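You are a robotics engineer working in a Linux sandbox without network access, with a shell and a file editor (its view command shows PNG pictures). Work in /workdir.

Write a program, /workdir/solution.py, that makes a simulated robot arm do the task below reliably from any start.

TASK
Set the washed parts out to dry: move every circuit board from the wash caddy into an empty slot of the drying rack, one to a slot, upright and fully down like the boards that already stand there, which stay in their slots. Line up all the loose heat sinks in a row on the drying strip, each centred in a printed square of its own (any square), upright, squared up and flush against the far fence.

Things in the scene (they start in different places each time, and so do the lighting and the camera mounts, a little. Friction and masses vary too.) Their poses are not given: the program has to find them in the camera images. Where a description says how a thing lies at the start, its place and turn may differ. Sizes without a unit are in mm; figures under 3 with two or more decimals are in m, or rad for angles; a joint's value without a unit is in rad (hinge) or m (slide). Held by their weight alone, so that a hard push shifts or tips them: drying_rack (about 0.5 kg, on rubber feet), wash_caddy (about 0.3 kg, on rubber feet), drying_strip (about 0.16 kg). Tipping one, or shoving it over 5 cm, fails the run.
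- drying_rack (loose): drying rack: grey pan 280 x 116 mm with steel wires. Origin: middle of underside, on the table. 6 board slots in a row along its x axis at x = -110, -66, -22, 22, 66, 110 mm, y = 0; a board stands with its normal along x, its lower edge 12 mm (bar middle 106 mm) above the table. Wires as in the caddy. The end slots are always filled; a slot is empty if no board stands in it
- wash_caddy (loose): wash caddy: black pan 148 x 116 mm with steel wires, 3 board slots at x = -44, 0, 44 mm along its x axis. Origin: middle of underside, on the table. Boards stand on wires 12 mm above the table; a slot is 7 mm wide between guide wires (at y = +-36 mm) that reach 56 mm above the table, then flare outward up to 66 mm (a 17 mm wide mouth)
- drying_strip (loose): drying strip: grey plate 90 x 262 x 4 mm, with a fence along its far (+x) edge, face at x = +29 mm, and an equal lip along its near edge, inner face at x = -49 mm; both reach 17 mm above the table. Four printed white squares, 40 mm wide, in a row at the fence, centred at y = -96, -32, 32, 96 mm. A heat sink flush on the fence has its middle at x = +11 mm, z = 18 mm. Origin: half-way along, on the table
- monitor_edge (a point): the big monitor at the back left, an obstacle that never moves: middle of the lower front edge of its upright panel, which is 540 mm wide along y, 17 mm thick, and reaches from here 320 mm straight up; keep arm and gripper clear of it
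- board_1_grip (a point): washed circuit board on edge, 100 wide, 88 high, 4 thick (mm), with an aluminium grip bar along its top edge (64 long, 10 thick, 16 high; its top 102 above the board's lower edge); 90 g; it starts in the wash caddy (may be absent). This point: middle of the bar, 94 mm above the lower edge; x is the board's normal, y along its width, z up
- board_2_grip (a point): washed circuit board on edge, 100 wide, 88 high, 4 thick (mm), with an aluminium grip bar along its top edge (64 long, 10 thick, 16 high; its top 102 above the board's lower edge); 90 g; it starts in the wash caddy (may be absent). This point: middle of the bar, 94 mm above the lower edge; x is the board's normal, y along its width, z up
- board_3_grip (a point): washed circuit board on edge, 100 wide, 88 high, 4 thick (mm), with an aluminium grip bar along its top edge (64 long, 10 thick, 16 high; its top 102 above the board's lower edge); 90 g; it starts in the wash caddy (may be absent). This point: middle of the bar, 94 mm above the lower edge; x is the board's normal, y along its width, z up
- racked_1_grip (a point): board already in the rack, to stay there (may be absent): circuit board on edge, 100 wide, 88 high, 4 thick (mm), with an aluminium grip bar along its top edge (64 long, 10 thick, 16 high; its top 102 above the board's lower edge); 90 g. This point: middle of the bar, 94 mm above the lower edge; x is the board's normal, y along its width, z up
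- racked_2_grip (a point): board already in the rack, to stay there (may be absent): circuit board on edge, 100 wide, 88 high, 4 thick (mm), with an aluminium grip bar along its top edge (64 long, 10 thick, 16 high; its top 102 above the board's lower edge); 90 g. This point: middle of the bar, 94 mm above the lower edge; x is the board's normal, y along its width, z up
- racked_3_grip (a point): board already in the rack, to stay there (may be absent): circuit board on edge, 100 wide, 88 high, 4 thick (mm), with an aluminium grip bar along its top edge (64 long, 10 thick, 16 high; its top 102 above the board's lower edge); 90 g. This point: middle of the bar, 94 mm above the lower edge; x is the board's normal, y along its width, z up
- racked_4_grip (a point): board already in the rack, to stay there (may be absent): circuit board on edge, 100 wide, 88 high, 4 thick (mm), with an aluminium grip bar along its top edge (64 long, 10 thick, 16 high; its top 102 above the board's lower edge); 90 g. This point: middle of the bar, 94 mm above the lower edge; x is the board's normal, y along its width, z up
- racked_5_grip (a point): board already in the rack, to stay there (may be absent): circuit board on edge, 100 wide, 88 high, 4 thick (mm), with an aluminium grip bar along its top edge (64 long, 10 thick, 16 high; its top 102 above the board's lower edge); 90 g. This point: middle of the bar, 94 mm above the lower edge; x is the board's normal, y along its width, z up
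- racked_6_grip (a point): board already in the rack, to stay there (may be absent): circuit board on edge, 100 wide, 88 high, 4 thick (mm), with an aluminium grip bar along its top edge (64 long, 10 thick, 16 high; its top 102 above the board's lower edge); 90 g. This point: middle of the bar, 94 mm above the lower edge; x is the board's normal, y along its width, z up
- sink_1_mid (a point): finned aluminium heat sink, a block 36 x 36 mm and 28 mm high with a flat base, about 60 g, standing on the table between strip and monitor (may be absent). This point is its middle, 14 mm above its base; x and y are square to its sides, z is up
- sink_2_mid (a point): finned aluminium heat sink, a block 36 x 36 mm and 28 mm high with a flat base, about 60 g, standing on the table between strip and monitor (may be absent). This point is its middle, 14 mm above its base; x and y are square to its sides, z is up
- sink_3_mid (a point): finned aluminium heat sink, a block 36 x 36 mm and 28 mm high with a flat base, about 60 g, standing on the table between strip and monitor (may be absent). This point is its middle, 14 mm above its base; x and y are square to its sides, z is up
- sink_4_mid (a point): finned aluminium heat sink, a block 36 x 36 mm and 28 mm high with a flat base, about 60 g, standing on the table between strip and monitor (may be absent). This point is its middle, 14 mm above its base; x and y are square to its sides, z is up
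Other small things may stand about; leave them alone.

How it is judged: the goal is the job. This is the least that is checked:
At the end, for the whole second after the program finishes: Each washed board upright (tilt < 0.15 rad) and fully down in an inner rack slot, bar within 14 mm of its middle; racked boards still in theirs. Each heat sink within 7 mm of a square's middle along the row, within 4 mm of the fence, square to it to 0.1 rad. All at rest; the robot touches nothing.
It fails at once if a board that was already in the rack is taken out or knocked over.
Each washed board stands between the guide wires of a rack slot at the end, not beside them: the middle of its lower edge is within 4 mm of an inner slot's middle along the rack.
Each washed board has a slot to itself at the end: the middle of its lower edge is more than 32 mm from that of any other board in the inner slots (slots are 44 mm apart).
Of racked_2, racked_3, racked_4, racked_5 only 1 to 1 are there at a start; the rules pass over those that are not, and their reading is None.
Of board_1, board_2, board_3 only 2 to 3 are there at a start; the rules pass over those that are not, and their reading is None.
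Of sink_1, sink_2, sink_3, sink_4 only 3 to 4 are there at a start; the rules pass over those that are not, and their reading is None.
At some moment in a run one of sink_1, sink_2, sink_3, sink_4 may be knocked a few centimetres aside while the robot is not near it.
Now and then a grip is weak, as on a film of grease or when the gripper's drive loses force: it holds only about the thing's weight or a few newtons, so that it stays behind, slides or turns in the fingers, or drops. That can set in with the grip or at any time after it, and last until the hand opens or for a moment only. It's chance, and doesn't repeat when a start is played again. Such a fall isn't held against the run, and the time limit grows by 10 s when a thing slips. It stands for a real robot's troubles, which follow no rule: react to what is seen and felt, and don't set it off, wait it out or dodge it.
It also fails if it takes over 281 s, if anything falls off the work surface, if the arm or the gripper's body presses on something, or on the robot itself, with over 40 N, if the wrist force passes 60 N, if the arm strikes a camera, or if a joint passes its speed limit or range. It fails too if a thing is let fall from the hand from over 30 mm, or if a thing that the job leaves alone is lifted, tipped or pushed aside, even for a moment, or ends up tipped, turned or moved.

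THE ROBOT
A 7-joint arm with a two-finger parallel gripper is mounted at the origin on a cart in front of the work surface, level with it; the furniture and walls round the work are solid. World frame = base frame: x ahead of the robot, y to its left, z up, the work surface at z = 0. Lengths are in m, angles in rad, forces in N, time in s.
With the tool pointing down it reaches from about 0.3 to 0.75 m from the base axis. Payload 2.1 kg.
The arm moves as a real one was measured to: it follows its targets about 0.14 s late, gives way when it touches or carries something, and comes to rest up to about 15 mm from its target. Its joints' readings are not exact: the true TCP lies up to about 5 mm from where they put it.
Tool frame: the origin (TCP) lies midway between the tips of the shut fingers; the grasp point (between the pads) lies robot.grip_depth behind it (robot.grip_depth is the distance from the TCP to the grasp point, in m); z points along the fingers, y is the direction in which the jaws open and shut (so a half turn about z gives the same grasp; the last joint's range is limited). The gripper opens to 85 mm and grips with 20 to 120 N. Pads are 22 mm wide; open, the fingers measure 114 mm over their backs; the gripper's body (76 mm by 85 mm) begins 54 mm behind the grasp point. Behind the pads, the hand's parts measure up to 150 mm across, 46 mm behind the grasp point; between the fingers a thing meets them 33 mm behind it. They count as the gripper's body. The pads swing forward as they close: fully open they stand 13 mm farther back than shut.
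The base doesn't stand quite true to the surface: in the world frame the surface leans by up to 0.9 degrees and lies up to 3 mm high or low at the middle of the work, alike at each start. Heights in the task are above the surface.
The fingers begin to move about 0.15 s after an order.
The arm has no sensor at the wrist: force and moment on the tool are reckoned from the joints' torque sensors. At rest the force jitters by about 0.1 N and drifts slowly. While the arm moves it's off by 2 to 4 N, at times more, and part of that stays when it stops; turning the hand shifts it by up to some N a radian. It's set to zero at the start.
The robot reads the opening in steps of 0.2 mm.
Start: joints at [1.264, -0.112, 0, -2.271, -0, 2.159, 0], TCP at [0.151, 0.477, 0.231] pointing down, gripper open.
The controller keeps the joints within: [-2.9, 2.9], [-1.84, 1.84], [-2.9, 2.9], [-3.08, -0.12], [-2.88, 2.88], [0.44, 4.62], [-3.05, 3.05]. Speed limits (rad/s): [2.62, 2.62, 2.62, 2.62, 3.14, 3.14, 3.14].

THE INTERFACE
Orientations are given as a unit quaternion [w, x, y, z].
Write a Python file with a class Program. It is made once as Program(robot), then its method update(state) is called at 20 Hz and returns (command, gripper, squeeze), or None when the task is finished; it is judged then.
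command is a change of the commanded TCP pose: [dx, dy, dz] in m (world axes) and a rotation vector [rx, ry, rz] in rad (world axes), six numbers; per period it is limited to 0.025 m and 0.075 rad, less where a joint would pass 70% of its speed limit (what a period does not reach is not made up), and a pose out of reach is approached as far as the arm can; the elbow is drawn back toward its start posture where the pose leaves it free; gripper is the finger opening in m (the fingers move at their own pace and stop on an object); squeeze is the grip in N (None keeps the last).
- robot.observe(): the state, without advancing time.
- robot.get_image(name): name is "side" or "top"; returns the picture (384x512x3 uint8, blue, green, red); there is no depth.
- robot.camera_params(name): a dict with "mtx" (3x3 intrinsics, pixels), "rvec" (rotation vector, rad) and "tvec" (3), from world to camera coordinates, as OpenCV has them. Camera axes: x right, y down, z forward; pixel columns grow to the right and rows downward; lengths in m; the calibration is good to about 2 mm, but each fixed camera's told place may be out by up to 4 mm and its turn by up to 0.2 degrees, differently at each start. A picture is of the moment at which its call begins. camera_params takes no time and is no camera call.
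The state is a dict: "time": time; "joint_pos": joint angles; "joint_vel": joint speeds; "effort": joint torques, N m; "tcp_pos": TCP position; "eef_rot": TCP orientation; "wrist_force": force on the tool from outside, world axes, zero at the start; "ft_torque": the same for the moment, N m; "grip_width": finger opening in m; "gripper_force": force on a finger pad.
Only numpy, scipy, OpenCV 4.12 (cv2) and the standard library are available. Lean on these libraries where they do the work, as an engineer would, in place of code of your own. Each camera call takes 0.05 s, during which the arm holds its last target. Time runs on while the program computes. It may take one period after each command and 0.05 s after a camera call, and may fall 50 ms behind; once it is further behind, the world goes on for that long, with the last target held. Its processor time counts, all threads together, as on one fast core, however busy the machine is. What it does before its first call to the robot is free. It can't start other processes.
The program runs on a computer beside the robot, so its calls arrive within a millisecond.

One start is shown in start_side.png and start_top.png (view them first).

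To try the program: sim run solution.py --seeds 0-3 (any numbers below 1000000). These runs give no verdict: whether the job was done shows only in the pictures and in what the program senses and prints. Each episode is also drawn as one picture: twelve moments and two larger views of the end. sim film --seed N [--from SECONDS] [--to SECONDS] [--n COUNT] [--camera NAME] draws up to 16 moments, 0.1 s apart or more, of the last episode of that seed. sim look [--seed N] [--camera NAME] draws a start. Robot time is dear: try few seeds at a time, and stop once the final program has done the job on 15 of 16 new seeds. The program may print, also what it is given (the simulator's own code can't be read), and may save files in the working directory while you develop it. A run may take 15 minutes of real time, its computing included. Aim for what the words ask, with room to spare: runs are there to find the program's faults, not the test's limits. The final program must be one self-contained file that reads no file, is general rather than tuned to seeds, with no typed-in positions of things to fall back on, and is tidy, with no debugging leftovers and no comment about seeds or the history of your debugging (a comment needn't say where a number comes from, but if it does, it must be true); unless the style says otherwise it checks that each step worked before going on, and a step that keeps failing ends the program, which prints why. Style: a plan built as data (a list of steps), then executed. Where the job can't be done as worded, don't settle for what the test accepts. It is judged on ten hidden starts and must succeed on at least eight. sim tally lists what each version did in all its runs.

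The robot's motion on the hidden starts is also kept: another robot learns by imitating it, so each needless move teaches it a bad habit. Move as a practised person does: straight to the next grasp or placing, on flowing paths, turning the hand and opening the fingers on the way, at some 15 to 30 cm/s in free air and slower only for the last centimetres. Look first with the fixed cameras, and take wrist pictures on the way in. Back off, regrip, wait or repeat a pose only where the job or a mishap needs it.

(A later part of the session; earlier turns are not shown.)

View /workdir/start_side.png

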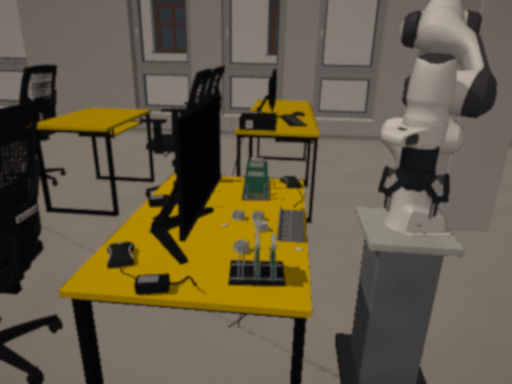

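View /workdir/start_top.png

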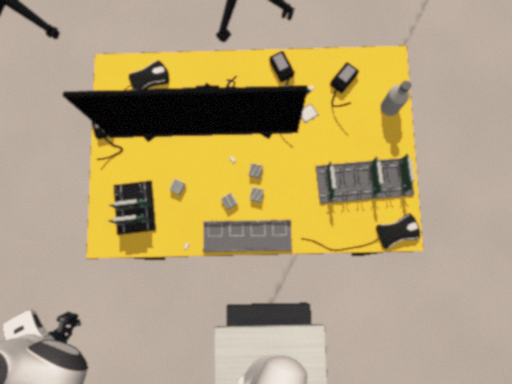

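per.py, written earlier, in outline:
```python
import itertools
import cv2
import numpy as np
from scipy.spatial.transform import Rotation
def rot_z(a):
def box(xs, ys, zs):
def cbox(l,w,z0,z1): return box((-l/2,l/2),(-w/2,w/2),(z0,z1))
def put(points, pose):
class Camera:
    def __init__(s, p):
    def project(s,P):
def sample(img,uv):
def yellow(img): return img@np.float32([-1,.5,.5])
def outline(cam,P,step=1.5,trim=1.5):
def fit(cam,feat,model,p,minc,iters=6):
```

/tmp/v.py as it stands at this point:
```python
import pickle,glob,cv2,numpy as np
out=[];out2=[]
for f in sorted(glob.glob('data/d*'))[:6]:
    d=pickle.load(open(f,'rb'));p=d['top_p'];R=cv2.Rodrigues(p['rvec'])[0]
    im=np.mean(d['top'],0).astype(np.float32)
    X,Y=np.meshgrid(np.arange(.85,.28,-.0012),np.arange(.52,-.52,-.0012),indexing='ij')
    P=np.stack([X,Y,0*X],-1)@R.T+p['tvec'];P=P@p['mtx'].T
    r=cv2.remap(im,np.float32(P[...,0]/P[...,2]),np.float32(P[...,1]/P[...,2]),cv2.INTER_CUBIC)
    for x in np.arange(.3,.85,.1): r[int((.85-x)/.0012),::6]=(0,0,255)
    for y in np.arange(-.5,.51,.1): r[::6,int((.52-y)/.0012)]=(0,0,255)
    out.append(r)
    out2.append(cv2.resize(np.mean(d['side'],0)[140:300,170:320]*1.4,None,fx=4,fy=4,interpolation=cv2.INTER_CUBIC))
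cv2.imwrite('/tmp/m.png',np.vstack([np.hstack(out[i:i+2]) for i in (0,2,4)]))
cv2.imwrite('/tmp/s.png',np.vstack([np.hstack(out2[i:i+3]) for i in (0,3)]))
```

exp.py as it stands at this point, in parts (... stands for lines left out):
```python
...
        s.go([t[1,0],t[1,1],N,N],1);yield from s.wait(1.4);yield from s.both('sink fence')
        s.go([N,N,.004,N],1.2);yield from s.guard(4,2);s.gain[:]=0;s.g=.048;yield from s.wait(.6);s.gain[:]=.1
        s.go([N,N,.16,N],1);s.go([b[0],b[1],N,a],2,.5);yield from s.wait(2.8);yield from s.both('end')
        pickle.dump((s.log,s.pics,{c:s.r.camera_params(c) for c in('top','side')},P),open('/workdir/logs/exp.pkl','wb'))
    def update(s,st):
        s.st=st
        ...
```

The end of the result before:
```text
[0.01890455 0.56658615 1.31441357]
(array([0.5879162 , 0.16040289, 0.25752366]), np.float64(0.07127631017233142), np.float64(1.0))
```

```bash
cd /workdir; time sim run exp.py --seeds 0; python3 -c "import matplotlib; print(matplotlib.__version__)"
```

```text
seed 0: ran (33.6 s)
  peaks (forces smoothed over 0.04 s; joint_speed as a share of its limit): {'wrist_N': 7.28, 'joint_speed': 0.39}
  printed:
    {'rack': array([ 0.5790948 , -0.2689131 ,  1.42211777]), 'caddy': array([0.48408297, 0.42382463, 0.06920859]), 'strip': array([ 0.4692471 ,  0.10329773, -0.12171891])} (array([0.5879162 , 0.16040289, 0.25752366]), np.float64(0.07127631017233142), np.float64(1.0))
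    contact [ 0.58337232 -0.24774722  0.08973875 -0.14905018]
    contact [ 0.49385646  0.19614438  0.0098947  -0.12163224]
seed 0 drawn, picture: /workdir/pics/film_11_0.png
1 run

real	0m44.912s
user	0m0.025s
sys	0m0.000s
Traceback (most recent call last):
  File "<string>", line 1, in <module>
    import matplotlib; print(matplotlib.__version__)
    ^^^^^^^^^^^^^^^^^
ModuleNotFoundError: No module named 'matplotlib'
```

View /workdir/pics/film_11_0.png

```bash
cd /workdir; cat > /tmp/v.py <<'E'
import pickle,numpy as np,cv2,sys
sys.path.insert(0,'/workdir')
from per import *
log,pics,cp,P=pickle.load(open('logs/exp.pkl','rb'))
np.set_printoptions(precision=1,suppress=True,linewidth=170)
for st,ref,cmd,m,g,tag in log[::3]:
    print('%5.2f'%st['time'],tag[:9].ljust(9),ref*1e3,(m-ref)*1e3,(cmd-m)*1e3,st['wrist_force'],'%.1f %.1f'%(st['grip_width']*1e3,st['gripper_force']),(Rotation.from_quat(st['eef_rot'],scalar_first=True).as_matrix()[:2,2])*1e3)
for c in('top','side'):
    cam=Camera(cp[c]);o=[]
    for n,tag,st,im in pics[2:]:
        if n!=c: continue
        u=cam.project(st['tcp_pos']-[0,0,.03])
        t=cv2.resize(cv2.getRectSubPix(im,(100,100),tuple(u)),None,fx=3.2,fy=3.2,interpolation=cv2.INTER_CUBIC)
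        cv2.putText(t,tag,(3,15),0,.6,(0,0,255),2);o.append(t)
    while len(o)%5:o.append(o[0]*0)
    cv2.imwrite('/tmp/%s.png'%c,np.vstack([np.hstack(o[i:i+5]) for i in range(0,len(o),5)]))
E
python3 /tmp/v.py
```

View /tmp/top.png

View /tmp/side.png

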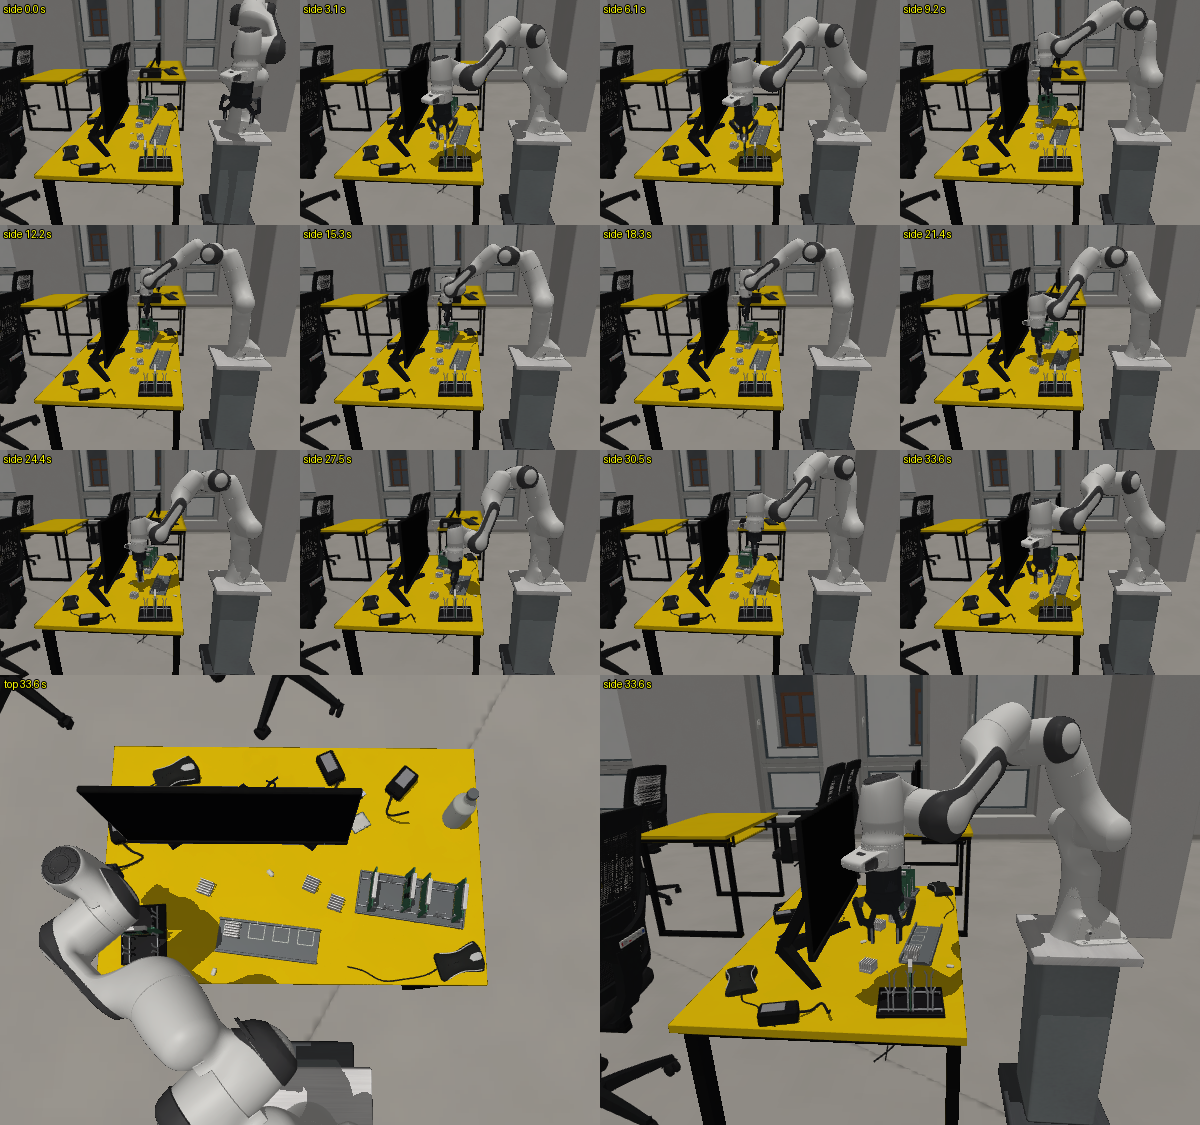

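```text
 0.10           [ 151.6  476.7  231.3 1262.9] [-0.  0.  0.  0.] [ 0. -0. -0. -0.] [ 0.  -0.1  0. ] 85.4 0.0 [-0.1 -0. ]
 0.25 approach  [ 152.   476.6  231.3 1263.3] [-0.4  0.1  0.  -0.4] [ 0.4 -0.1  0.   0.4] [-0.1 -0.2 -0. ] 85.4 0.0 [-0.1 -0. ]
 0.40 approach  [ 157.6  475.9  231.3 1269. ] [-5.8  0.7 -0.  -6.5] [ 5.8 -0.7  0.   6.6] [-0.1 -0.   0.2] 72.7 0.0 [-0.2 -0. ]
 0.55 approach  [ 173.4  473.8  231.3 1284.7] [-19.   2.   0. -24.] [19.4 -1.9  0.  25.5] [-1.5 -0.1 -0.5] 51.1 0.0 [-0.8  0.2]
 0.70 approach  [ 201.1  470.1  230.6 1312.5] [-36.7   2.2   0.3 -38.5] [38.5 -1.8 -0.3 42.4] [-2.9  0.8 -0.8] 30.3 0.0 [-2.9  0.2]
 0.85 approach  [ 240.1  464.9  226.8 1351.6] [-52.1   1.1   3.5 -50.9] [56.3  0.4 -3.3 57.1] [-2.1  0.7  0.4] 29.9 0.0 [-5.5  1. ]
 1.00 approach  [ 287.6  458.7  218.6 1399.2] [-61.2   1.3  10.7 -60.9] [ 67.9   1.9 -10.7  69.3] [-2.1  1.1 -0.8] 29.9 0.0 [-5.2  4.7]
 1.15 approach  [ 339.8  451.8  206.2 1451.5] [-64.1   1.6  17.9 -65.5] [ 72.6   3.3 -18.9  75.9] [-2.3  0.3 -0.6] 29.9 0.0 [0.7 5.7]
 1.30 approach  [ 391.9  444.9  191.  1503.7] [-61.9   1.2  21.9 -64. ] [ 71.5   5.8 -24.3  76. ] [-3.8  0.1  1.3] 29.9 0.0 [9.1 0.9]
 1.45 approach  [ 439.5  438.6  175.1 1551.3] [-56.8   1.4  21.8 -58.7] [ 67.1   7.3 -25.5  72. ] [-2.4  0.5 -0.2] 29.9 0.0 [10.1 -2.9]
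 1.60 approach  [ 478.4  433.4  160.6 1590.4] [-46.9   1.8  17.9 -48.7] [ 57.9   8.4 -22.3  63.2] [-2.6  2.  -1. ] 29.9 0.0 [ 9.7 -7.6]
 1.75 approach  [ 506.2  429.8  149.5 1618.2] [-31.1   1.8  11.2 -35.5] [ 42.1   9.3 -15.5  51.1] [-2.   1.3 -2.1] 29.9 0.0 [ 14.2 -10.8]
 1.90 approach  [ 521.9  427.7  142.7 1634. ] [-13.7   1.6   2.9 -20.4] [23.5  9.9 -6.  36.6] [-2.   0.3 -1.2] 29.9 0.0 [ 19.2 -13.7]
 2.05 approach  [ 527.5  426.9  140.2 1639.6] [-0.2  2.2 -4.  -6.7] [ 8.1  9.2  3.  22.9] [-2.2  1.2 -2. ] 29.9 0.0 [ 18.8 -16.3]
 2.20 approach  [ 528.   426.9  140.  1640. ] [ 6.4  4.3 -6.5  1.2] [-0.6  6.1  7.5 14.6] [-3.5  1.2 -2.5] 29.9 0.0 [ 16.4 -14.4]
 2.35 approach  [ 528.   426.9  140.  1640. ] [ 6.2  7.1 -4.8  4.1] [-2.4  1.5  7.4 10.8] [-3.4  0.4 -2.7] 29.9 0.0 [ 14.2 -10.4]
 2.60 over cadd [ 528.   426.9  140.  1640. ] [ 5.   9.  -4.6  5.9] [-2.8 -3.   8.6  7.2] [-3.   0.3 -2.6] 29.9 0.0 [11.2 -6.4]
 2.75 over cadd [ 528.   426.9  139.6 1640. ] [ 5.4  8.5 -4.2  4.4] [-4.8 -5.1  9.6  7.2] [-3.3  0.3 -2.7] 29.9 0.0 [ 9.9 -5. ]
 2.90 over cadd [ 528.   426.9  134.8 1640. ] [5.9 8.1 1.3 2.7] [-7.  -7.1  5.4  8. ] [-3.   0.4 -2.5] 29.9 0.0 [ 8.7 -2.3]
 3.05 over cadd [ 528.   426.9  124.1 1640. ] [ 5.5  7.1 11.3  1. ] [-8.4 -8.4 -4.2  9.2] [-1.6  1.2 -1.9] 29.9 0.0 [ 5.2 -1. ]
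 3.20 over cadd [ 528.   426.9  110.3 1640. ] [ 2.5  4.2 18.8 -0.6] [ -6.4  -7.1 -12.3  10.9] [-1.7  0.4 -0.5] 29.9 0.0 [-2.2 -3.2]
 3.35 over cadd [ 528.   426.9   98.2 1640. ] [-1.2  1.1 20.3 -1.9] [ -2.7  -4.7 -15.4  12.6] [-2.6  0.3  0.7] 29.9 0.0 [-4.8 -2. ]
 3.50 over cadd [ 528.   426.9   91.3 1640. ] [-4.3 -1.5 15.1 -1.9] [  1.4  -1.8 -12.3  13.2] [-4.2  1.5  1. ] 29.9 0.0 [-6.  -1.8]
 3.65 over cadd [ 528.   426.9   90.  1640. ] [-4.9 -2.4  5.9 -1.1] [ 3.5 -0.2 -4.7 12.8] [-3.9  0.6 -0.8] 29.9 0.0 [-7.  -2.8]
 3.80 over cadd [ 528.   426.9   90.  1640. ] [-4.6 -2.7 -0.  -0.2] [ 4.5  0.8  0.9 12.1] [-3.6  0.4 -0.7] 29.9 0.0 [-7.6 -3.6]
 3.95 over cadd [ 528.   426.9   90.  1640. ] [-4.4 -2.9 -1.2  0.8] [ 5.6  1.9  2.3 11. ] [-3.8  0.3  0. ] 29.9 0.0 [-8.  -3.6]
 4.10 over cadd [ 528.   426.9   90.  1640. ] [-4.1 -3.1 -1.2  1.8] [6.7 3.  2.7 9.5] [-4.   0.5 -0.2] 29.9 0.0 [-8.  -3.3]
 4.25 over cadd [ 528.   426.9   90.  1640. ] [-3.6 -2.7 -0.6  3. ] [6.1 2.6 2.2 8.3] [-3.4  0.5 -0.4] 29.9 0.0 [-7.2 -2.2]
 4.40 over cadd [ 528.   426.9   90.  1640. ] [-3.1 -2.3 -0.2  4.3] [5.7 2.2 1.7 7. ] [-4.   0.3 -1.4] 16.7 0.0 [-6.5 -1.3]
 4.55 over cadd [ 528.   426.9   90.  1640. ] [-2.9 -2.2  0.   5.4] [5.4 2.2 1.5 5.9] [-3.7  0.3 -1.3] 9.3 42.6 [-6.  -0.9]
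 4.70 over cadd [ 528.   426.9   90.  1640. ] [-2.9 -2.3 -0.   6.5] [5.4 2.2 1.5 4.8] [-4.   0.3 -0.9] 9.3 42.6 [-6.3 -0.8]
 4.85 over cadd [ 528.   426.9   90.  1640. ] [-2.8 -2.3 -0.   7.5] [5.4 2.2 1.5 3.8] [-3.9 -0.  -1.1] 9.3 42.6 [-6.4 -0.7]
 5.00 over cadd [ 528.   426.9   90.  1640. ] [-2.8 -2.3 -0.   8.5] [5.3 2.2 1.5 2.8] [-4.1  0.2 -1. ] 9.3 42.6 [-6.4 -0.6]
 5.20 grasped   [ 528.   426.9   90.  1640. ] [-2.8 -2.3 -0.   9.7] [5.3 2.2 1.6 1.6] [-4.3  0.1 -1.1] 9.3 42.6 [-6.6 -0.4]
 5.40 grasped   [ 528.   426.9   90.1 1640. ] [-2.7 -2.3 -0.1 10.4] [5.3 2.2 1.6 0.9] [-4.2  0.1 -1.1] 9.3 42.6 [-6.7 -0.3]
 5.55 grasped   [ 528.   426.9   93.7 1640. ] [-2.7 -2.2 -3.7 11.1] [5.2 2.1 5.2 0.2] [-4.1 -0.1 -1. ] 9.3 42.6 [-6.6 -0.3]
 5.70 grasped   [ 528.   426.9  106.2 1640. ] [ -2.5  -1.9 -15.9  11.8] [ 5.   1.8 17.4 -0.5] [-5.  -0.5 -3. ] 9.3 42.4 [-6.2  0.4]
 5.85 grasped   [ 528.   426.9  127.9 1640. ] [ -2.3  -0.5 -34.3  12.9] [ 4.8  0.4 35.9 -1.6] [-4.8  0.1 -4.7] 9.3 42.3 [-8.6  0.5]
 6.00 grasped   [ 528.   426.9  155.  1640. ] [ -1.9   1.5 -47.9  14.7] [ 4.4 -1.6 49.4 -3.4] [-4.   0.7 -4.8] 9.3 42.3 [-13.3  -0.9]
 6.15 grasped   [ 528.   426.9  182.1 1640. ] [ -1.3   2.7 -48.5  16.3] [ 4.2 -3.5 55.4 -9.7] [-3.6  1.2 -4.4] 9.3 42.4 [-15.4  -0.2]
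 6.30 grasped   [ 528.   426.9  203.8 1640. ] [  1.9   3.  -34.8  17.1] [  0.8  -4.7  45.6 -15.7] [-3.1  1.3 -3.2] 9.3 42.4 [-8.4  4.2]
 6.45 grasped   [ 528.   426.9  216.3 1640. ] [  3.    1.5 -15.   14.7] [ -1.2  -3.8  26.8 -18.1] [-2.9  0.8 -1.7] 9.3 42.4 [-5.1  8.3]
 6.60 grasped   [ 528.   426.9  219.9 1640. ] [ 2.4  0.3  0.3 10.6] [ -1.3  -2.8  10.3 -17.6] [-3.1  0.2 -1.4] 9.3 42.4 [-3.2 10.4]
 6.80 lifted    [ 528.   426.9  220.  1640. ] [1.3 0.1 4.3 6.1] [ -0.7  -2.6   4.8 -15.4] [-3.3  1.6 -2.6] 9.3 42.4 [-3.4  9.6]
 7.00 lifted    [ 528.   426.9  220.  1640. ] [0.9 0.4 4.3 4.1] [ -0.6  -3.    3.5 -14.7] [-3.3  1.8 -2.7] 9.3 42.4 [-3.7  9. ]
 7.15 lifted    [ 528.1  426.   220.  1637.6] [0.7 1.3 4.3 5.1] [ -0.7  -4.1   2.3 -16.7] [-3.4  1.6 -2.6] 9.3 42.4 [-3.6  8.9]
 7.30 lifted    [ 528.3  422.3  220.  1627.9] [ 0.4  4.3  3.7 11.6] [ -0.6  -7.2   1.7 -23.7] [-2.9  1.6 -2.4] 9.3 42.4 [-4.5  8.1]
 7.45 lifted    [ 529.   414.4  220.  1606.9] [-0.1  9.6  1.7 23.9] [ -0.3 -12.7   2.9 -36.3] [-2.7  1.1 -2.2] 9.3 42.4 [-7.8  5.4]
 7.70 carry0    [ 531.   389.2  220.  1540. ] [ 1.2 24.1 -3.8 56.8] [ -2.1 -28.2   8.8 -70.2] [-1.8  3.1 -2.3] 9.3 42.4 [-14.7   0.2]
 7.85 carry0    [ 532.9  366.1  220.  1478.8] [ 2.8 33.6 -5.4 76.9] [ -4.9 -39.9  12.  -93.2] [-1.4  3.  -1.7] 9.3 42.4 [-14.5  -1.7]
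 8.00 carry0    [ 535.2  337.1  220.  1401.8] [ 4.4 37.8 -4.2 92.9] [  -8.3  -46.    12.2 -111.4] [-2.5  2.3 -1.5] 9.3 42.4 [-13.1  -5.1]
 8.15 carry0    [ 538.   302.5  220.  1309.8] [  4.4  40.8  -1.2 109.3] [ -10.6  -49.9    9.9 -129.6] [-1.6  2.2 -1.7] 9.3 42.4 [-12.   -7.7]
 8.30 carry0    [ 541.2  262.8  220.  1204.6] [  2.6  44.3   1.  124.5] [ -10.9  -53.5    7.5 -146.7] [-1.6  1.9 -1. ] 9.3 42.4 [-12.   -9.2]
 8.55 carry1    [ 547.2  188.   220.  1006.1] [ -2.6  56.8   1.7 162.6] [  -6.6  -65.7    6.4 -187.6] [-0.5  3.  -1.8] 9.3 42.4 [-14.6  -8.8]
 8.70 carry1    [551.2 139.5 220.  877.5] [ -4.   61.    0.7 162. ] [  -5.3  -73.     7.  -187. ] [-0.2  2.8 -1.2] 9.3 42.4 [-16.2  -7.8]
 8.85 carry1    [555.2  89.9 220.  745.7] [ -3.6  52.    0.  157.8] [  -6.   -63.8    7.7 -182.8] [ 1.1  1.2 -1.7] 9.3 42.4 [-18.1  -4.8]
 9.00 carry1    [559.2  40.2 220.  613.8] [ -5.2  46.2   0.4 154.7] [  -4.4  -55.4    7.3 -179.7] [ 1.1 -1.  -1.1] 9.3 42.4 [-18.5  -0.5]
 9.20 carry2    [564.3 -23.9 220.  443.7] [ -8.3  47.8   0.9 151.9] [  -1.1  -48.2    6.5 -167. ] [ 2.9 -2.3 -1. ] 9.3 42.4 [-17.3   1.9]
 9.40 carry2    [569.1 -83.1 220.  286.7] [-12.5  58.2   1.4 165.2] [   5.9  -66.     5.6 -190.2] [ 2.9  0.4 -2.7] 9.3 42.4 [-14.6   1. ]
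 9.55 carry2    [ 572.3 -122.7  220.   181.5] [-17.   49.6   2.8 142.2] [  13.9  -59.7    3.6 -167.2] [ 2.7 -1.5 -2.2] 9.3 42.4 [-9.6 -2.1]
 9.70 carry2    [ 575.1 -157.4  220.    89.6] [-17.9  32.7   4.9 119.8] [  19.1  -41.7    0.2 -144.8] [ 3.7 -4.6 -2.3] 9.3 42.4 [-0.4 -5.6]
 9.85 carry2    [ 577.5 -186.4  220.    12.5] [-14.1  24.3   4.4  99.1] [  19.2  -30.5   -0.7 -124.1] [ 4.5 -3.6 -0.2] 9.3 42.4 [ 6.3 -7.1]
10.10 carry3    [ 580.3 -221.5  220.   -80.6] [-5.6 21.  -0.4 72.9] [ 12.7 -25.8   3.6 -97.9] [ 4.2 -2.7 -0.3] 9.3 42.4 [  2.  -11.6]
10.25 carry3    [ 581.3 -234.7  220.  -115.6] [-2.5 16.4 -1.9 52.7] [ 10.2 -21.5   5.5 -77.7] [ 4.4 -4.1 -2. ] 9.3 42.4 [ -1.  -13.3]
10.40 carry3    [ 582.  -242.6  220.  -136.6] [-1.1  6.5 -1.5 30.4] [  9.  -11.1   5.6 -55.4] [ 4.2 -4.1 -1.6] 9.3 42.4 [ -2.9 -15.7]
10.55 carry3    [ 582.3 -246.2  220.  -146.3] [-0.1 -0.6 -0.8 13.1] [  8.   -2.7   5.3 -38.1] [ 3.5 -4.  -1.8] 9.3 42.4 [ -3.6 -16.2]
10.70 carry3    [ 582.4 -247.1  220.  -148.6] [ 1.5 -2.1 -0.6  1.3] [  6.    0.1   5.2 -26.1] [ 4.2 -4.5 -1.3] 9.3 42.4 [ -2.5 -13.1]
10.95 carry4    [ 582.4 -247.2  220.  -148.7] [ 3.6  0.7 -0.9 -5.1] [  2.9  -2.7   5.7 -18.3] [ 3.5 -5.3 -1.2] 9.3 42.4 [ 0.2 -6.1]
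11.10 carry4    [ 582.4 -247.2  218.4 -148.7] [ 3.9  1.5  0.1 -5.5] [  1.5  -3.9   5.1 -16.3] [ 3.5 -6.  -1.3] 9.3 42.4 [ 0.8 -2.5]
11.25 carry4    [ 582.4 -247.2  210.2 -148.7] [ 3.8  1.7  7.5 -6.2] [  0.4  -4.6  -1.8 -13.9] [ 3.2 -5.9 -1.5] 9.3 42.4 [1.4 2.2]
11.40 carry4    [ 582.4 -247.2  195.6 -148.7] [ 3.4  1.6 19.9 -7.4] [ -0.2  -4.9 -14.7 -10.6] [ 3.1 -5.5 -0.5] 9.3 42.4 [-0.2  7.5]
11.55 carry4    [ 582.4 -247.2  179.  -148.7] [ 3.4  0.8 26.6 -8.8] [ -1.2  -4.5 -23.6  -6.6] [ 4.  -4.7 -0.3] 9.3 42.4 [-1.4  9.4]
11.70 carry4    [ 582.4 -247.2  166.2 -148.7] [  2.9   0.1  20.8 -10.1] [ -1.7  -3.9 -19.8  -2.5] [ 4.6 -5.6 -0.6] 9.3 42.4 [-2.9  8.6]
11.85 carry4    [ 582.4 -247.2  160.5 -148.7] [  1.8   0.1   7.1 -10.6] [-1.2 -3.9 -6.7  1.2] [ 4.9 -6.2 -1.9] 9.3 42.4 [-6.6  8.6]
12.00 carry4    [ 582.4 -247.2  160.  -148.7] [ 1.   0.4 -3.6 -9.5] [-0.8 -4.3  4.9  3.1] [ 5.6 -5.9 -2.4] 9.3 42.4 [-9.7  9.4]
12.15 carry4    [ 582.4 -247.2  160.  -148.7] [ 0.9  0.2 -5.3 -6.8] [-0.9 -4.2  8.1  2.7] [ 5.6 -6.  -1.9] 9.3 42.4 [-9.9  9.4]
12.30 carry4    [ 582.4 -247.2  160.  -148.7] [ 0.8 -0.3 -5.6 -4.3] [-1.1 -3.6 10.1  1.8] [ 4.9 -5.3 -1.9] 9.3 42.4 [-10.1   9.2]
12.50 over rack [ 582.4 -247.2  160.  -148.7] [ 0.6 -0.5 -5.9 -0.8] [-1.  -3.3 12.1 -1. ] [ 5.4 -5.2 -1.5] 9.3 42.4 [-10.7   9.3]
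12.70 over rack [ 582.4 -247.2  160.  -148.7] [ 0.8 -0.6 -4.7  1.5] [-1.5 -3.  12.5 -3.6] [ 5.2 -5.  -2.4] 9.3 42.4 [-8.9  9.2]
12.85 over rack [ 582.4 -247.2  159.5 -148.7] [ 1.2 -0.6 -2.9  3.7] [-2.2 -2.9 11.9 -6.7] [ 5.3 -4.9 -2.6] 9.3 42.4 [-7.1  8.7]
13.00 over rack [ 582.4 -247.2  157.6 -148.7] [ 1.5 -0.7  0.1  5.7] [ -2.9  -2.6   9.6 -10.2] [ 5.4 -5.4 -2.7] 9.3 42.4 [-5.3  8.6]
13.15 over rack [ 582.4 -247.2  153.8 -148.7] [ 1.4 -0.7  3.9  7.1] [ -3.3  -2.3   6.  -13.6] [ 5.6 -5.5 -2.6] 9.3 42.4 [-5.1  9.3]
13.30 over rack [ 582.4 -247.2  148.1 -148.7] [ 1.3 -0.7  9.3  6.8] [ -3.6  -2.2   0.1 -15.4] [ 5.3 -6.  -2.5] 9.3 42.4 [-5.3 10.3]
13.45 over rack [ 582.4 -247.2  141.  -148.7] [ 0.5 -0.1 14.5  5. ] [ -3.   -2.6  -6.7 -15.4] [ 4.3 -5.2 -1. ] 9.3 42.4 [-5.7 11.4]
13.60 over rack [ 582.4 -247.2  132.8 -148.7] [-1.1  0.7 17.   3.3] [ -1.2  -3.6 -11.5 -14.8] [ 4.6 -5.9 -0.2] 9.3 42.4 [-4.5 11.6]
13.75 over rack [ 582.4 -247.2  124.4 -148.7] [-2.2  1.2 16.2  2. ] [  0.5  -4.4 -12.8 -14.2] [ 5.4 -5.9 -1. ] 9.3 42.4 [-4.1 11.6]
13.90 over rack [ 582.4 -247.2  116.5 -148.7] [-2.3  0.4 13.1  1.6] [  1.3  -3.8 -11.2 -14.3] [ 3.5 -4.4  0.1] 9.3 42.4 [-4.6  9.7]
14.05 over rack [ 582.4 -247.2  109.8 -148.7] [-1.9  0.2  9.   0.6] [  1.4  -3.7  -7.9 -13.6] [ 3.4 -4.3 -0.5] 9.3 42.4 [-5.8 10.2]
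14.20 over rack [ 582.4 -247.2  104.7 -148.7] [-1.1  0.1  5.5  0.4] [  1.   -3.6  -4.3 -13.5] [ 3.4 -5.3 -0.5] 9.3 42.4 [-6.4 10. ]
14.35 over rack [ 582.4 -247.2  101.6 -148.7] [-0.5 -0.   2.8  0.1] [  0.7  -3.5  -1.5 -13.3] [ 3.5 -5.4 -0.6] 9.3 42.4 [-6.7  9.9]
14.50 over rack [ 582.4 -247.2  100.2 -148.7] [-0.3 -0.1  1.   0. ] [  0.5  -3.4   0.6 -13.2] [ 3.5 -5.9 -0.2] 9.3 42.4 [-6.9  9.9]
14.65 over rack [ 582.4 -247.2  100.  -148.7] [-0.1 -0.1  0.1 -0. ] [  0.5  -3.4   1.7 -13.2] [ 3.4 -6.4 -0.7] 9.3 42.4 [-6.8  9.8]
14.80 over rack [ 582.4 -247.2  100.  -148.7] [-0.1 -0.1 -0.1 -0. ] [  0.5  -3.3   1.8 -13.1] [ 3.4 -6.3 -0.7] 9.3 42.4 [-6.8  9.8]
14.95 over rack [ 582.4 -247.2  100.  -148.7] [-0.1 -0.1 -0.1 -0. ] [  0.5  -3.3   1.9 -13.1] [ 3.4 -6.3 -0.7] 9.3 42.4 [-6.8  9.8]
15.10 over rack [ 582.4 -247.2   99.6 -148.7] [-0.1 -0.1  0.3 -0. ] [  0.4  -3.3   1.6 -13.1] [ 3.6 -6.2 -0.6] 9.3 42.4 [-6.8  9.7]
15.25 over rack [ 582.4 -247.2   98.1 -148.7] [-0.1 -0.1  1.7 -0. ] [  0.4  -3.3   0.2 -13.1] [ 3.4 -6.3 -0.4] 9.3 42.4 [-6.7  9.7]
15.40 over rack [ 582.4 -247.2   95.4 -148.7] [ 0.1 -0.2  4.  -0.1] [  0.3  -3.2  -2.4 -13.1] [ 3.2 -6.5 -0.7] 9.3 42.4 [-6.3  9.7]
15.55 over rack [ 582.4 -247.2   91.7 -148.7] [ 0.3 -0.2  5.7 -0.1] [  0.1  -3.2  -4.5 -13. ] [ 3.1 -7.  -1. ] 9.3 42.4 [-5.8  9.5]
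15.70 over rack [ 582.4 -247.2   87.6 -148.7] [ 0.3 -0.2  5.9 -0.1] [  0.1  -3.2  -5.1 -12.9] [ 4.8 -5.8 -0.6] 9.3 42.4 [-5.8  9.3]
15.85 over rack [ 582.4 -247.2   83.8 -148.7] [ 0.5 -0.4  6.  -0.1] [ -0.1  -3.   -5.5 -12.9] [ 2.4 -5.   4.5] 9.3 43.3 [-5.1  8.7]
16.00 over rack [ 582.4 -247.2   80.7 -148.7] [ 0.9 -0.6  9.2 -0.4] [ -0.5  -2.9 -10.  -12.6] [ 2.7 -4.7  3.9] 9.3 43.2 [-3.6  8.6]
16.25 in rack   [ 582.4 -247.2   81.6 -148.7] [ 1.  -0.6  8.1 -0.4] [ -0.7  -2.8  -9.6 -12.5] [ 1.9 -4.4  6.4] 9.3 43.5 [-2.5  8.5]
16.40 in rack   [ 582.4 -247.2   81.6 -148.7] [ 1.  -0.6  8.1 -0.3] [ -0.7  -2.8  -9.6 -12.6] [ 1.6 -4.4  6.6] 9.3 43.5 [-2.5  8.5]
16.55 in rack   [ 582.4 -247.2   81.6 -148.7] [ 1.1 -0.4  6.  -0.4] [ -0.8  -3.   -7.5 -12.5] [ 4.2 -4.6  0.2] 22.5 0.0 [-1.9  8.4]
16.70 in rack   [ 582.4 -247.2   81.6 -148.7] [ 0.8  0.1  0.3 -0.3] [ -0.4  -3.5  -1.9 -12.6] [ 3.4 -4.5 -0.6] 29.9 0.0 [-3.9  8.9]
16.85 in rack   [ 582.4 -247.2   81.6 -148.7] [ 0.6  0.3 -2.1 -0.2] [ -0.3  -3.7   0.6 -12.7] [ 3.9 -4.6 -0.8] 29.9 0.0 [-5.1  9.2]
17.00 in rack   [ 582.4 -247.2   82.7 -148.7] [ 0.7  0.2 -3.3 -0.3] [ -0.5  -3.7   2.4 -12.5] [ 4.1 -5.1 -0.6] 29.9 0.0 [-4.9  9.1]
17.15 in rack   [ 582.4 -247.2   93.9 -148.7] [  0.6   0.  -14.5  -0.2] [ -0.6  -3.5  14.4 -12.5] [ 3.9 -5.1 -0.7] 29.9 0.0 [-4.9  9.1]
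17.30 in rack   [ 582.4 -247.2  115.8 -148.7] [  1.5  -0.5 -34.   -0. ] [ -1.8  -2.9  36.  -12.7] [ 3.9 -5.1 -3. ] 29.9 0.0 [-1.8  7.4]
17.45 in rack   [ 582.4 -247.2  137.7 -148.7] [  2.9  -0.9 -40.5   0.4] [ -4.   -2.3  46.7 -13.1] [ 2.9 -7.7 -3.9] 29.9 0.0 [0.5 6.9]
17.70 leave     [ 582.4 -245.5  150.  -147. ] [ 3.5 -2.4 -8.9 -1.1] [ -5.7  -0.5  17.6 -11.9] [ 3.1 -5.  -1.8] 29.9 0.0 [6.9 7. ]
17.85 leave     [ 582.5 -239.1  150.  -140.7] [ 2.5 -7.6  4.5 -6.4] [-5.5  4.9  3.6 -6.7] [ 3.  -4.1 -1.5] 29.9 0.0 [9.9 6.5]
18.00 leave     [ 582.6 -225.9  150.  -127.5] [  3.2 -16.9   5.7 -15.1] [-7.1 14.7  0.7  2. ] [ 3.9 -5.8  0. ] 50.6 0.0 [9.4 7.6]
18.15 leave     [ 582.9 -205.   150.  -106.6] [  2.9 -27.3   1.8 -25.7] [-7.8 26.3  3.5 13.2] [ 5.1 -6.5 -0.2] 60.1 0.0 [ 2.  13.4]
18.30 leave     [ 583.3 -176.5  150.   -78.2] [  2.6 -37.5  -2.1 -36.3] [-8.5 38.   7.8 25.1] [ 5.5 -8.4 -0.8] 60.1 0.0 [-4.6 19.1]
18.45 leave     [ 583.8 -141.4  150.   -43.3] [  3.2 -44.1  -3.1 -44.5] [-10.   46.2   9.7  34.8] [ 4.2 -7.9  0.2] 60.1 0.0 [-6.8 21.3]
18.60 leave     [ 584.3 -101.2  150.    -3.2] [  3.2 -46.5  -1.6 -49.4] [-11.3  49.4   8.8  41.1] [ 4.2 -7.1 -1.3] 60.1 0.0 [-8.1 22.1]
18.75 leave     [584.9 -58.1 150.   39.8] [  2.  -47.    0.4 -51.7] [-10.9  49.6   6.9  44.5] [ 3.3 -6.4 -1.6] 60.1 0.0 [-9.2 22.2]
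18.90 leave     [585.5 -14.1 150.   83.6] [ -0.3 -46.6   1.4 -51.9] [-9.1 48.4  5.5 45.5] [ 6.1 -6.7 -1.2] 60.1 0.0 [-10.5  22. ]
19.05 leave     [586.1  28.3 150.  125.9] [ -2.5 -44.9   1.5 -49.8] [-6.4 45.7  5.  43.9] [ 5.8 -6.3 -1.3] 60.1 0.0 [-11.9  21.3]
19.20 leave     [586.6  67.  150.  164.4] [ -4.3 -41.3   1.3 -45.1] [-3.7 41.2  4.8 39.6] [ 3.6 -3.8 -0.7] 60.1 0.0 [-13.1  20.2]
19.45 to sink   [587.3 118.2 150.  215.5] [-10.  -34.3   2.  -35.2] [ 4.  33.9  3.5 30.2] [ 4.6 -4.3 -0.8] 60.1 0.0 [-12.2  16.5]
19.60 to sink   [587.6 139.1 149.5 236.3] [-12.9 -28.8   3.9 -26.2] [10.5 29.6  0.8 22. ] [ 4.9 -3.3 -0.7] 60.1 0.0 [-9. 14.]
19.75 to sink   [587.8 152.4 143.5 249.5] [-11.7 -16.7  11.6 -13.7] [12.9 18.2 -8.3  9.3] [ 3.3 -3.4  0.4] 60.1 0.0 [-1.4 13.6]
19.90 to sink   [587.9 158.8 129.  255.9] [-9.4 -6.1 22.1 -3.4] [ 13.6   7.4 -20.7  -2.1] [ 3.5 -3.6  0.8] 60.1 0.0 [-2.  13.2]
20.05 to sink   [587.9 160.4 107.8 257.5] [-6.3 -0.  30.2  2.7] [ 12.7   0.7 -30.8  -9.6] [ 3.4 -2.   1.7] 60.1 0.0 [-5.1 13.8]
20.20 to sink   [587.9 160.4  84.7 257.5] [-2.9  0.7 31.1  3.5] [ 10.5  -0.4 -33.3 -11.6] [ 3.8 -2.6  0.9] 60.1 0.0 [-6.3 14.7]
20.35 to sink   [587.9 160.4  65.2 257.5] [-0.5 -0.8 24.1  1.8] [  8.5   1.1 -27.2 -10.6] [ 3.5 -4.5  0.4] 60.1 0.0 [-8.6 15.2]
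20.50 to sink   [587.9 160.4  53.5 257.5] [-0.  -1.3 11.7  0.6] [  8.    2.  -14.5  -9.7] [ 5.3 -3.7 -0.7] 60.1 0.0 [-11.5  15.6]
20.65 to sink   [587.9 160.4  50.1 257.5] [-0.3 -0.7 -0.4  0.7] [ 8.4  1.7 -1.1 -9.9] [ 5.3 -3.3 -1. ] 60.1 0.0 [-14.   15.1]
20.90 over sink [587.9 160.4  50.  257.5] [ 1.5  0.2 -4.4  2.5] [  6.4   0.8   4.3 -12.3] [ 3.5 -3.1 -0.4] 60.1 0.0 [-11.8  11.9]
21.05 over sink [587.9 160.4  48.9 257.5] [ 3.4  0.4 -2.   2.8] [  3.6   0.5   3.  -13.5] [ 3.2 -2.9 -0.9] 60.1 0.0 [-8.  10.8]
21.20 over sink [587.9 160.4  43.5 257.5] [ 3.7 -0.2  3.4  3. ] [  2.2   1.1  -1.6 -14.6] [ 3.1 -2.5 -0.5] 60.1 0.0 [-7.   8.2]
21.35 over sink [587.9 160.4  33.7 257.5] [ 3.6 -0.7 12.6  3.6] [  1.1   1.8 -10.8 -16.2] [ 3.2 -2.5  0.4] 60.1 0.0 [-7.   4.9]
21.50 over sink [587.9 160.4  22.7 257.5] [ 3.6 -0.6 18.6  3.6] [  0.1   1.9 -18.3 -17.3] [ 4.  -1.9  0.5] 60.1 0.0 [-6.1  2.9]
21.65 over sink [587.9 160.4  14.1 257.5] [ 3.2 -0.3 15.5  3.1] [ -0.5   1.6 -17.1 -17.8] [ 4.2 -2.4 -0.4] 60.1 0.0 [-5.9  2.4]
21.80 over sink [587.9 160.4  10.3 257.5] [ 1.9 -0.2  5.8  2.7] [  0.    1.6  -8.2 -18.2] [ 4.9 -1.7  0. ] 60.1 0.0 [-7.3  1.7]
21.95 over sink [587.9 160.4  10.  257.5] [ 0.8 -0.5 -2.7  2.7] [  0.8   2.    0.9 -19. ] [ 4.  -2.7  0.3] 60.1 0.0 [-8.8  0.3]
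22.10 over sink [587.9 160.4  10.  257.5] [ 0.7 -0.7 -4.3  3. ] [  0.8   2.5   3.8 -20.2] [ 3.6 -2.4  1.2] 60.1 0.0 [-8.4 -1.6]
22.25 over sink [587.9 160.4  10.  257.5] [ 0.8 -0.7 -4.4  3.4] [  0.4   2.7   5.1 -21.6] [ 3.5 -2.5  0.6] 60.1 0.0 [-7.5 -3.2]
22.40 over sink [587.9 160.4  10.  257.5] [ 0.7 -0.6 -4.4  3.1] [  0.5   2.6   5.2 -21.2] [ 3.6 -2.3  0.8] 60.1 0.0 [-7.3 -4.2]
22.55 over sink [587.9 160.4  10.  257.5] [ 0.7 -0.5 -4.5  1.8] [  0.5   2.5   5.3 -20. ] [ 3.7 -2.5  0.4] 46.9 0.0 [-7.3 -4.6]
22.70 over sink [587.9 160.4  10.  257.5] [ 1.4 -0.2 -3.5  0.4] [ -0.1   2.1   4.2 -18.5] [ 3.7 -2.9 -0.8] 35.3 41.5 [-5.2 -4.2]
22.85 over sink [587.9 160.4  10.  257.5] [ 1.3 -0.4 -3.5 -1.1] [ -0.1   2.3   4.3 -17.1] [ 3.9 -2.4 -0.8] 35.3 41.5 [-5.2 -4.8]
23.00 over sink [587.9 160.4  10.  257.5] [ 1.3 -0.4 -3.6 -2.4] [ -0.1   2.4   4.4 -15.7] [ 3.8 -2.9 -0.7] 35.3 41.5 [-5.2 -5.1]
23.15 over sink [587.9 160.4  10.  257.5] [ 1.3 -0.4 -3.6 -3.6] [ -0.1   2.4   4.4 -14.5] [ 3.8 -3.1 -1.1] 35.3 41.5 [-5.3 -5.4]
23.35 sink gras [587.9 160.4  10.  257.5] [ 1.2 -0.4 -3.7 -5.1] [ -0.    2.3   4.5 -13.1] [ 3.6 -2.8 -1.1] 35.3 41.5 [-5.4 -5.7]
23.55 sink gras [587.9 160.4  10.1 257.5] [ 1.2 -0.3 -3.9 -5.9] [ -0.2   2.3   5.4 -11.1] [ 3.5 -2.9 -0.9] 35.3 41.5 [-5.4 -6. ]
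23.70 sink gras [587.9 160.4  15.8 257.5] [ 1.2 -0.3 -9.5 -6.5] [-0.5  2.4 12.2 -8.6] [ 3.5 -3.3 -0.7] 35.3 41.5 [-5.4 -6.1]
23.85 sink gras [587.9 160.4  30.  257.5] [  1.6   0.2 -22.7  -6.9] [-1.4  2.  27.1 -6.2] [ 3.5 -3.4 -2.5] 35.3 41.5 [-3.8 -5.6]
24.00 sink gras [587.4 160.6  44.2 255.6] [  4.    0.6 -28.1  -5.8] [-4.7  1.3 35.5 -5.1] [ 3.1 -3.5 -4.6] 35.3 41.5 [ 0.9 -4.7]
24.15 sink gras [581.1 162.9  49.9 233.1] [ 11.5  -1.1 -15.9  15.1] [-13.5   2.7  26.5 -23.5] [ 4.8 -3.1 -2.9] 35.3 41.5 [ 2.5 -5.2]
24.30 sink gras [565.9 168.4  50.  177.9] [25.8 -4.4  0.4 62.9] [-30.1   5.5  11.  -70.8] [ 5.6 -4.8 -1.8] 35.3 41.5 [ 5.6 -2.3]
24.45 sink gras [543.6 176.4  50.   97.4] [ 34.9  -8.1   4.5 101.5] [ -42.3    8.9    5.6 -112.1] [ 4.7 -5.6 -0.9] 35.3 41.5 [-0.8 -3.4]
24.70 sink carr [504.9 190.4  50.  -42.1] [ 34.9  -7.8  -1.1 126.5] [ -45.     8.2   11.1 -145. ] [ 3.8 -3.8 -1.6] 35.3 41.4 [-10.7  -7.9]
24.85 sink carr [489.7 195.9  48.5 -97.3] [23.8 -3.8 -1.1 88.3] [ -36.2    3.6   11.8 -113.3] [ 5.  -5.6 -2. ] 35.3 41.4 [-12.3  -9.8]
25.00 sink carr [ 483.4  198.2   41.5 -119.8] [ 6.4  1.   6.6 43.9] [-19.2  -2.3   4.6 -68.9] [ 5.4 -5.7 -1.8] 35.3 41.4 [-12.5 -11.2]
25.15 sink carr [ 482.9  198.3   30.9 -121.7] [-5.8  1.7 15.8 12.8] [ -5.4  -3.9  -5.3 -37.8] [ 5.1 -4.7 -1.8] 35.3 41.4 [-10.2 -10.5]
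25.30 sink carr [ 482.9  198.3   22.2 -121.7] [-9.4 -2.1 19.3  1.3] [  0.8   0.1 -10.9 -26.3] [ 3.8 -4.7 -1.1] 35.3 41.5 [-7.2 -9.3]
25.45 sink carr [ 482.9  198.3   19.1 -121.7] [-9.2 -4.9 15.9 -3.7] [  3.4   4.1 -11.1 -20.6] [ 4.7 -5.  -0.4] 35.3 41.5 [-4.2 -8.7]
25.60 sink carr [ 482.9  198.3   19.  -121.7] [-9.5 -5.3  7.7 -4.4] [  6.4   6.1  -5.6 -18.6] [ 4.6 -6.   0. ] 35.3 41.5 [-4.3 -8.5]
25.75 sink carr [ 482.9  198.3   19.  -121.7] [-9.5 -5.2  1.9 -4.4] [  9.4   7.7  -0.9 -17.3] [ 3.8 -5.8  1.1] 35.3 41.5 [-5.9 -8.9]
25.95 sink hove [ 482.9  198.3   19.  -121.7] [-5.3 -3.5  0.6 -4.4] [  7.4   7.2   0.2 -16. ] [ 3.5 -6.3  0.7] 35.3 41.5 [-3.5 -7.9]
26.15 sink hove [ 482.9  198.3   19.  -121.7] [-1.9 -2.1  0.9 -4.4] [  4.8   6.5  -0.4 -14.6] [ 3.3 -6.4  0.5] 35.3 41.5 [ 0.  -6.4]
26.30 sink hove [ 483.6  198.3   19.  -121.7] [-1.8 -1.6  0.7 -4.4] [  5.    6.6  -0.4 -13.3] [ 3.1 -6.4 -0.2] 35.3 41.5 [ 0.6 -6.1]
26.45 sink hove [ 485.9  198.    19.  -121.7] [-3.1 -1.   0.5 -4.3] [  6.5   6.4  -0.3 -12.1] [ 2.7 -6.9  0. ] 35.3 41.5 [ 1.2 -5.9]
26.60 sink hove [ 489.3  197.6   19.  -121.7] [-4.6  0.3  0.4 -4.4] [  8.2   5.4  -0.3 -10.7] [ 2.2 -7.3 -0.4] 35.3 41.5 [ 2.9 -5.2]
26.75 sink hove [ 492.8  197.1   19.  -121.7] [-4.9  1.9  0.3 -4.4] [ 8.8  3.4 -0.4 -9.4] [ 2.7 -7.4 -1. ] 35.3 41.5 [ 5.7 -4. ]
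26.90 sink hove [ 495.   196.9   19.  -121.7] [-3.7  3.   0.  -5.3] [ 7.9  1.6 -0.1 -7. ] [ 2.3 -7.7 -0.9] 35.3 41.5 [ 7.6 -3.5]
27.05 sink hove [ 495.8  196.8   19.  -121.7] [-1.5  2.8 -0.3 -7.5] [ 5.9  1.   0.3 -2.8] [ 2.9 -6.5 -1.3] 35.3 41.5 [ 8.1 -4.2]
27.20 sink hove [ 495.8  196.8   19.  -121.7] [ 0.2  2.3 -0.6 -9.1] [4.3 0.8 0.8 1.4] [ 3.1 -6.1 -1.4] 35.3 41.5 [ 8.3 -4.9]
27.35 sink hove [ 495.8  196.8   19.  -121.7] [ 0.5  2.  -0.8 -9.8] [3.8 0.5 1.1 4.9] [ 3.6 -6.  -1.7] 35.3 41.5 [ 8.2 -5.2]
27.55 sink fenc [ 495.8  196.8   19.  -121.7] [ 0.5  1.8 -0.8 -9.7] [3.7 0.1 1.3 7.8] [ 3.5 -5.7 -1.5] 35.3 41.5 [ 8.  -5.4]
27.75 sink fenc [ 495.8  196.8   19.  -121.7] [ 0.5  1.6 -0.8 -8.2] [ 3.5 -0.3  1.6  8.9] [ 3.4 -5.7 -1.6] 35.3 41.5 [ 8.  -5.5]
27.90 sink fenc [ 495.8  196.8   18.5 -121.7] [ 0.6  1.4 -0.3 -6. ] [ 3.3 -0.5  1.3  8.8] [ 3.2 -5.4 -1.5] 35.3 41.5 [ 7.9 -5.7]
28.05 sink fenc [ 495.8  196.8   16.7 -121.7] [ 0.7  1.2  1.5 -4. ] [ 3.  -0.6 -0.3  8.1] [ 3.1 -5.4 -1.4] 35.3 41.5 [ 8.  -5.8]
28.20 sink fenc [ 495.8  196.8   13.8 -121.7] [ 0.6  0.9  4.1 -2.4] [ 2.9 -0.7 -3.   7.3] [ 3.2 -5.3 -1.6] 35.3 41.5 [ 7.5 -6.2]
28.35 sink fenc [ 495.8  196.8   10.3 -121.7] [-0.4  0.4  5.7 -1.3] [ 3.8 -0.3 -5.1  6.7] [ 4.5 -5.5 -0.7] 35.3 41.5 [ 4.3 -7.5]
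28.50 sink fenc [ 495.8  196.8    7.1 -121.7] [-2.2 -0.5  5.5 -0.6] [ 6.1  0.6 -5.4  6.3] [ 5.2 -5.6 -0.5] 35.3 41.5 [-1.4 -9.9]
28.65 sink fenc [ 495.8  196.8    5.  -121.7] [-2.3 -0.7  5.1 -0.1] [ 7.   1.1 -5.6  5.9] [ 6.4 -5.2 -0.2] 35.3 41.6 [ -2.1 -10.2]
28.80 sink fenc [ 495.8  196.8    6.3 -121.7] [-1.6 -0.5  3.7  0.4] [ 6.3  0.9 -4.2  5.4] [ 4.9 -5.   1.6] 35.3 41.8 [ -1.5 -10. ]
28.95 sink fenc [ 495.8  196.8    6.3 -121.7] [-1.7 -0.5  3.   0.5] [ 6.4  0.9 -3.5  5.3] [ 5.5 -5.1  0.2] 47.4 0.0 [ -1.9 -10.2]
29.10 sink fenc [ 495.8  196.8    6.3 -121.7] [-1.8 -0.6  1.5  0.5] [ 6.6  1.  -2.   5.3] [ 5.2 -5.6  0.2] 48.0 0.0 [ -2.8 -10.6]
29.25 sink fenc [ 495.8  196.8    6.3 -121.7] [-1.8 -0.6  0.8  0.5] [ 6.5  0.9 -1.3  5.3] [ 4.9 -5.5  0.1] 48.0 0.0 [ -3.2 -10.7]
29.40 sink fenc [ 495.8  196.8    7.6 -121.7] [-1.5 -0.5 -0.5  0.4] [ 6.7  1.  -0.3  5.2] [ 5.1 -5.7  0. ] 48.0 0.0 [ -3.  -10.6]
29.55 sink fenc [ 495.8  196.8   22.2 -121.7] [ -0.8  -0.2 -14.6   0.4] [ 6.3  0.8 13.6  5.1] [ 4.1 -5.5 -0.7] 48.0 0.0 [ -1.6 -10.1]
29.70 sink fenc [ 495.8  196.8   55.1 -121.7] [  2.8   1.1 -44.1   0.3] [ 2.2 -0.7 44.3  5.2] [ 4.9 -6.  -3.8] 48.0 0.0 [ 2.6 -8.6]
29.85 sink fenc [ 495.8  196.8   97.5 -121.5] [  6.4   2.2 -67.8  -0.7] [-2.9 -2.3 73.1  6.1] [ 4.7 -4.8 -3.9] 48.0 0.0 [ -2.1 -11.2]
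30.00 sink fenc [ 496.1  198.7  134.9 -106.6] [  9.4   1.1 -62.5 -15.6] [-8.5 -2.  74.  21.3] [ 4.8 -4.9 -3.2] 48.0 0.0 [ -4.6 -13.5]
30.15 sink fenc [497.1 206.1 155.9 -50.4] [  8.5  -6.7 -30.2 -60. ] [-10.6   5.1  44.8  65.7] [ 5.  -4.7 -0.1] 48.0 0.0 [  0.4 -12.8]
30.30 sink fenc [499.1 220.6 160.   60.6] [   2.8  -19.5    4.7 -125. ] [ -6.9  18.5   8.3 131.2] [ 5.3 -6.2  0.3] 48.0 0.0 [ 9.9 -9.1]
30.45 sink fenc [502.2 242.3 160.  226.6] [  -4.2  -31.    16.  -194.1] [ -0.3  31.8  -7.6 202.6] [ 5.7 -6.2 -0.5] 48.0 0.0 [15.8 -5.4]
30.60 sink fenc [506.  269.8 160.  437.5] [ -12.9  -39.5   12.5 -253.2] [ 10.2  42.7  -8.3 264.1] [ 4.7 -5.1  0.5] 48.0 0.0 [11.5 -4.5]
30.75 sink fenc [510.4 301.  160.  676.7] [ -16.2  -42.     7.7 -295.9] [ 16.8  47.6  -6.2 289.6] [ 1.4 -3.3  0.5] 48.0 0.0 [9.7 1.1]
30.90 sink fenc [514.9 333.2 160.  923.2] [ -15.   -39.8    3.8 -328.4] [ 18.7  46.7  -3.9 297.6] [ 2.  -3.1  0.3] 48.0 0.0 [ 7.4 10.5]
31.05 sink fenc [ 519.1  363.5  160.  1155.2] [ -12.   -36.     1.3 -339.9] [ 18.1  43.5  -2.  299.1] [ 1.5 -2.2 -1.2] 48.0 0.0 [ 4.4 12.6]
31.20 sink fenc [ 522.7  389.3  160.  1352.7] [  -8.5  -30.1   -0.1 -315.2] [ 16.2  37.9  -0.7 298.9] [ 0.9 -0.7 -1.2] 48.0 0.0 [ 2.4 11.9]
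31.35 sink fenc [ 525.4  408.7  160.  1501. ] [  -5.2  -22.1   -1.  -241.1] [ 13.8  29.8   0.5 266.1] [-0.8 -0.8  0.1] 48.0 0.0 [ 0.7 11.1]
31.50 sink fenc [ 527.1  420.7  160.  1593.1] [  -2.1  -12.8   -1.7 -142.8] [ 10.9  20.2   1.6 167.8] [-2.6 -0.6 -0.3] 48.0 0.0 [-1.5 11.4]
31.65 sink fenc [ 527.9  426.   160.  1633.4] [  1.1  -4.1  -2.3 -68.8] [ 7.3 10.9  2.8 93.8] [-3.3 -0.7  0.4] 48.0 0.0 [-3.1 12. ]
31.80 sink fenc [ 528.   426.9  160.  1640. ] [  3.    2.7  -2.5 -17.9] [ 4.6  3.1  3.7 42.9] [-3.  -0.8  0.3] 48.0 0.0 [-4.7 13.5]
31.95 sink fenc [ 528.   426.9  160.  1640. ] [ 3.6  4.7 -2.1  2.7] [ 2.9 -0.3  4.  22.1] [-2.8 -0.8 -0. ] 48.0 0.0 [-4.3 13.1]
32.15 end       [ 528.   426.9  160.  1640. ] [ 5.   3.1 -2.4  9.1] [ 0.2  0.1  5.  13.5] [-2.7 -0.1  0.2] 48.0 0.0 [-0.9  8.3]
```

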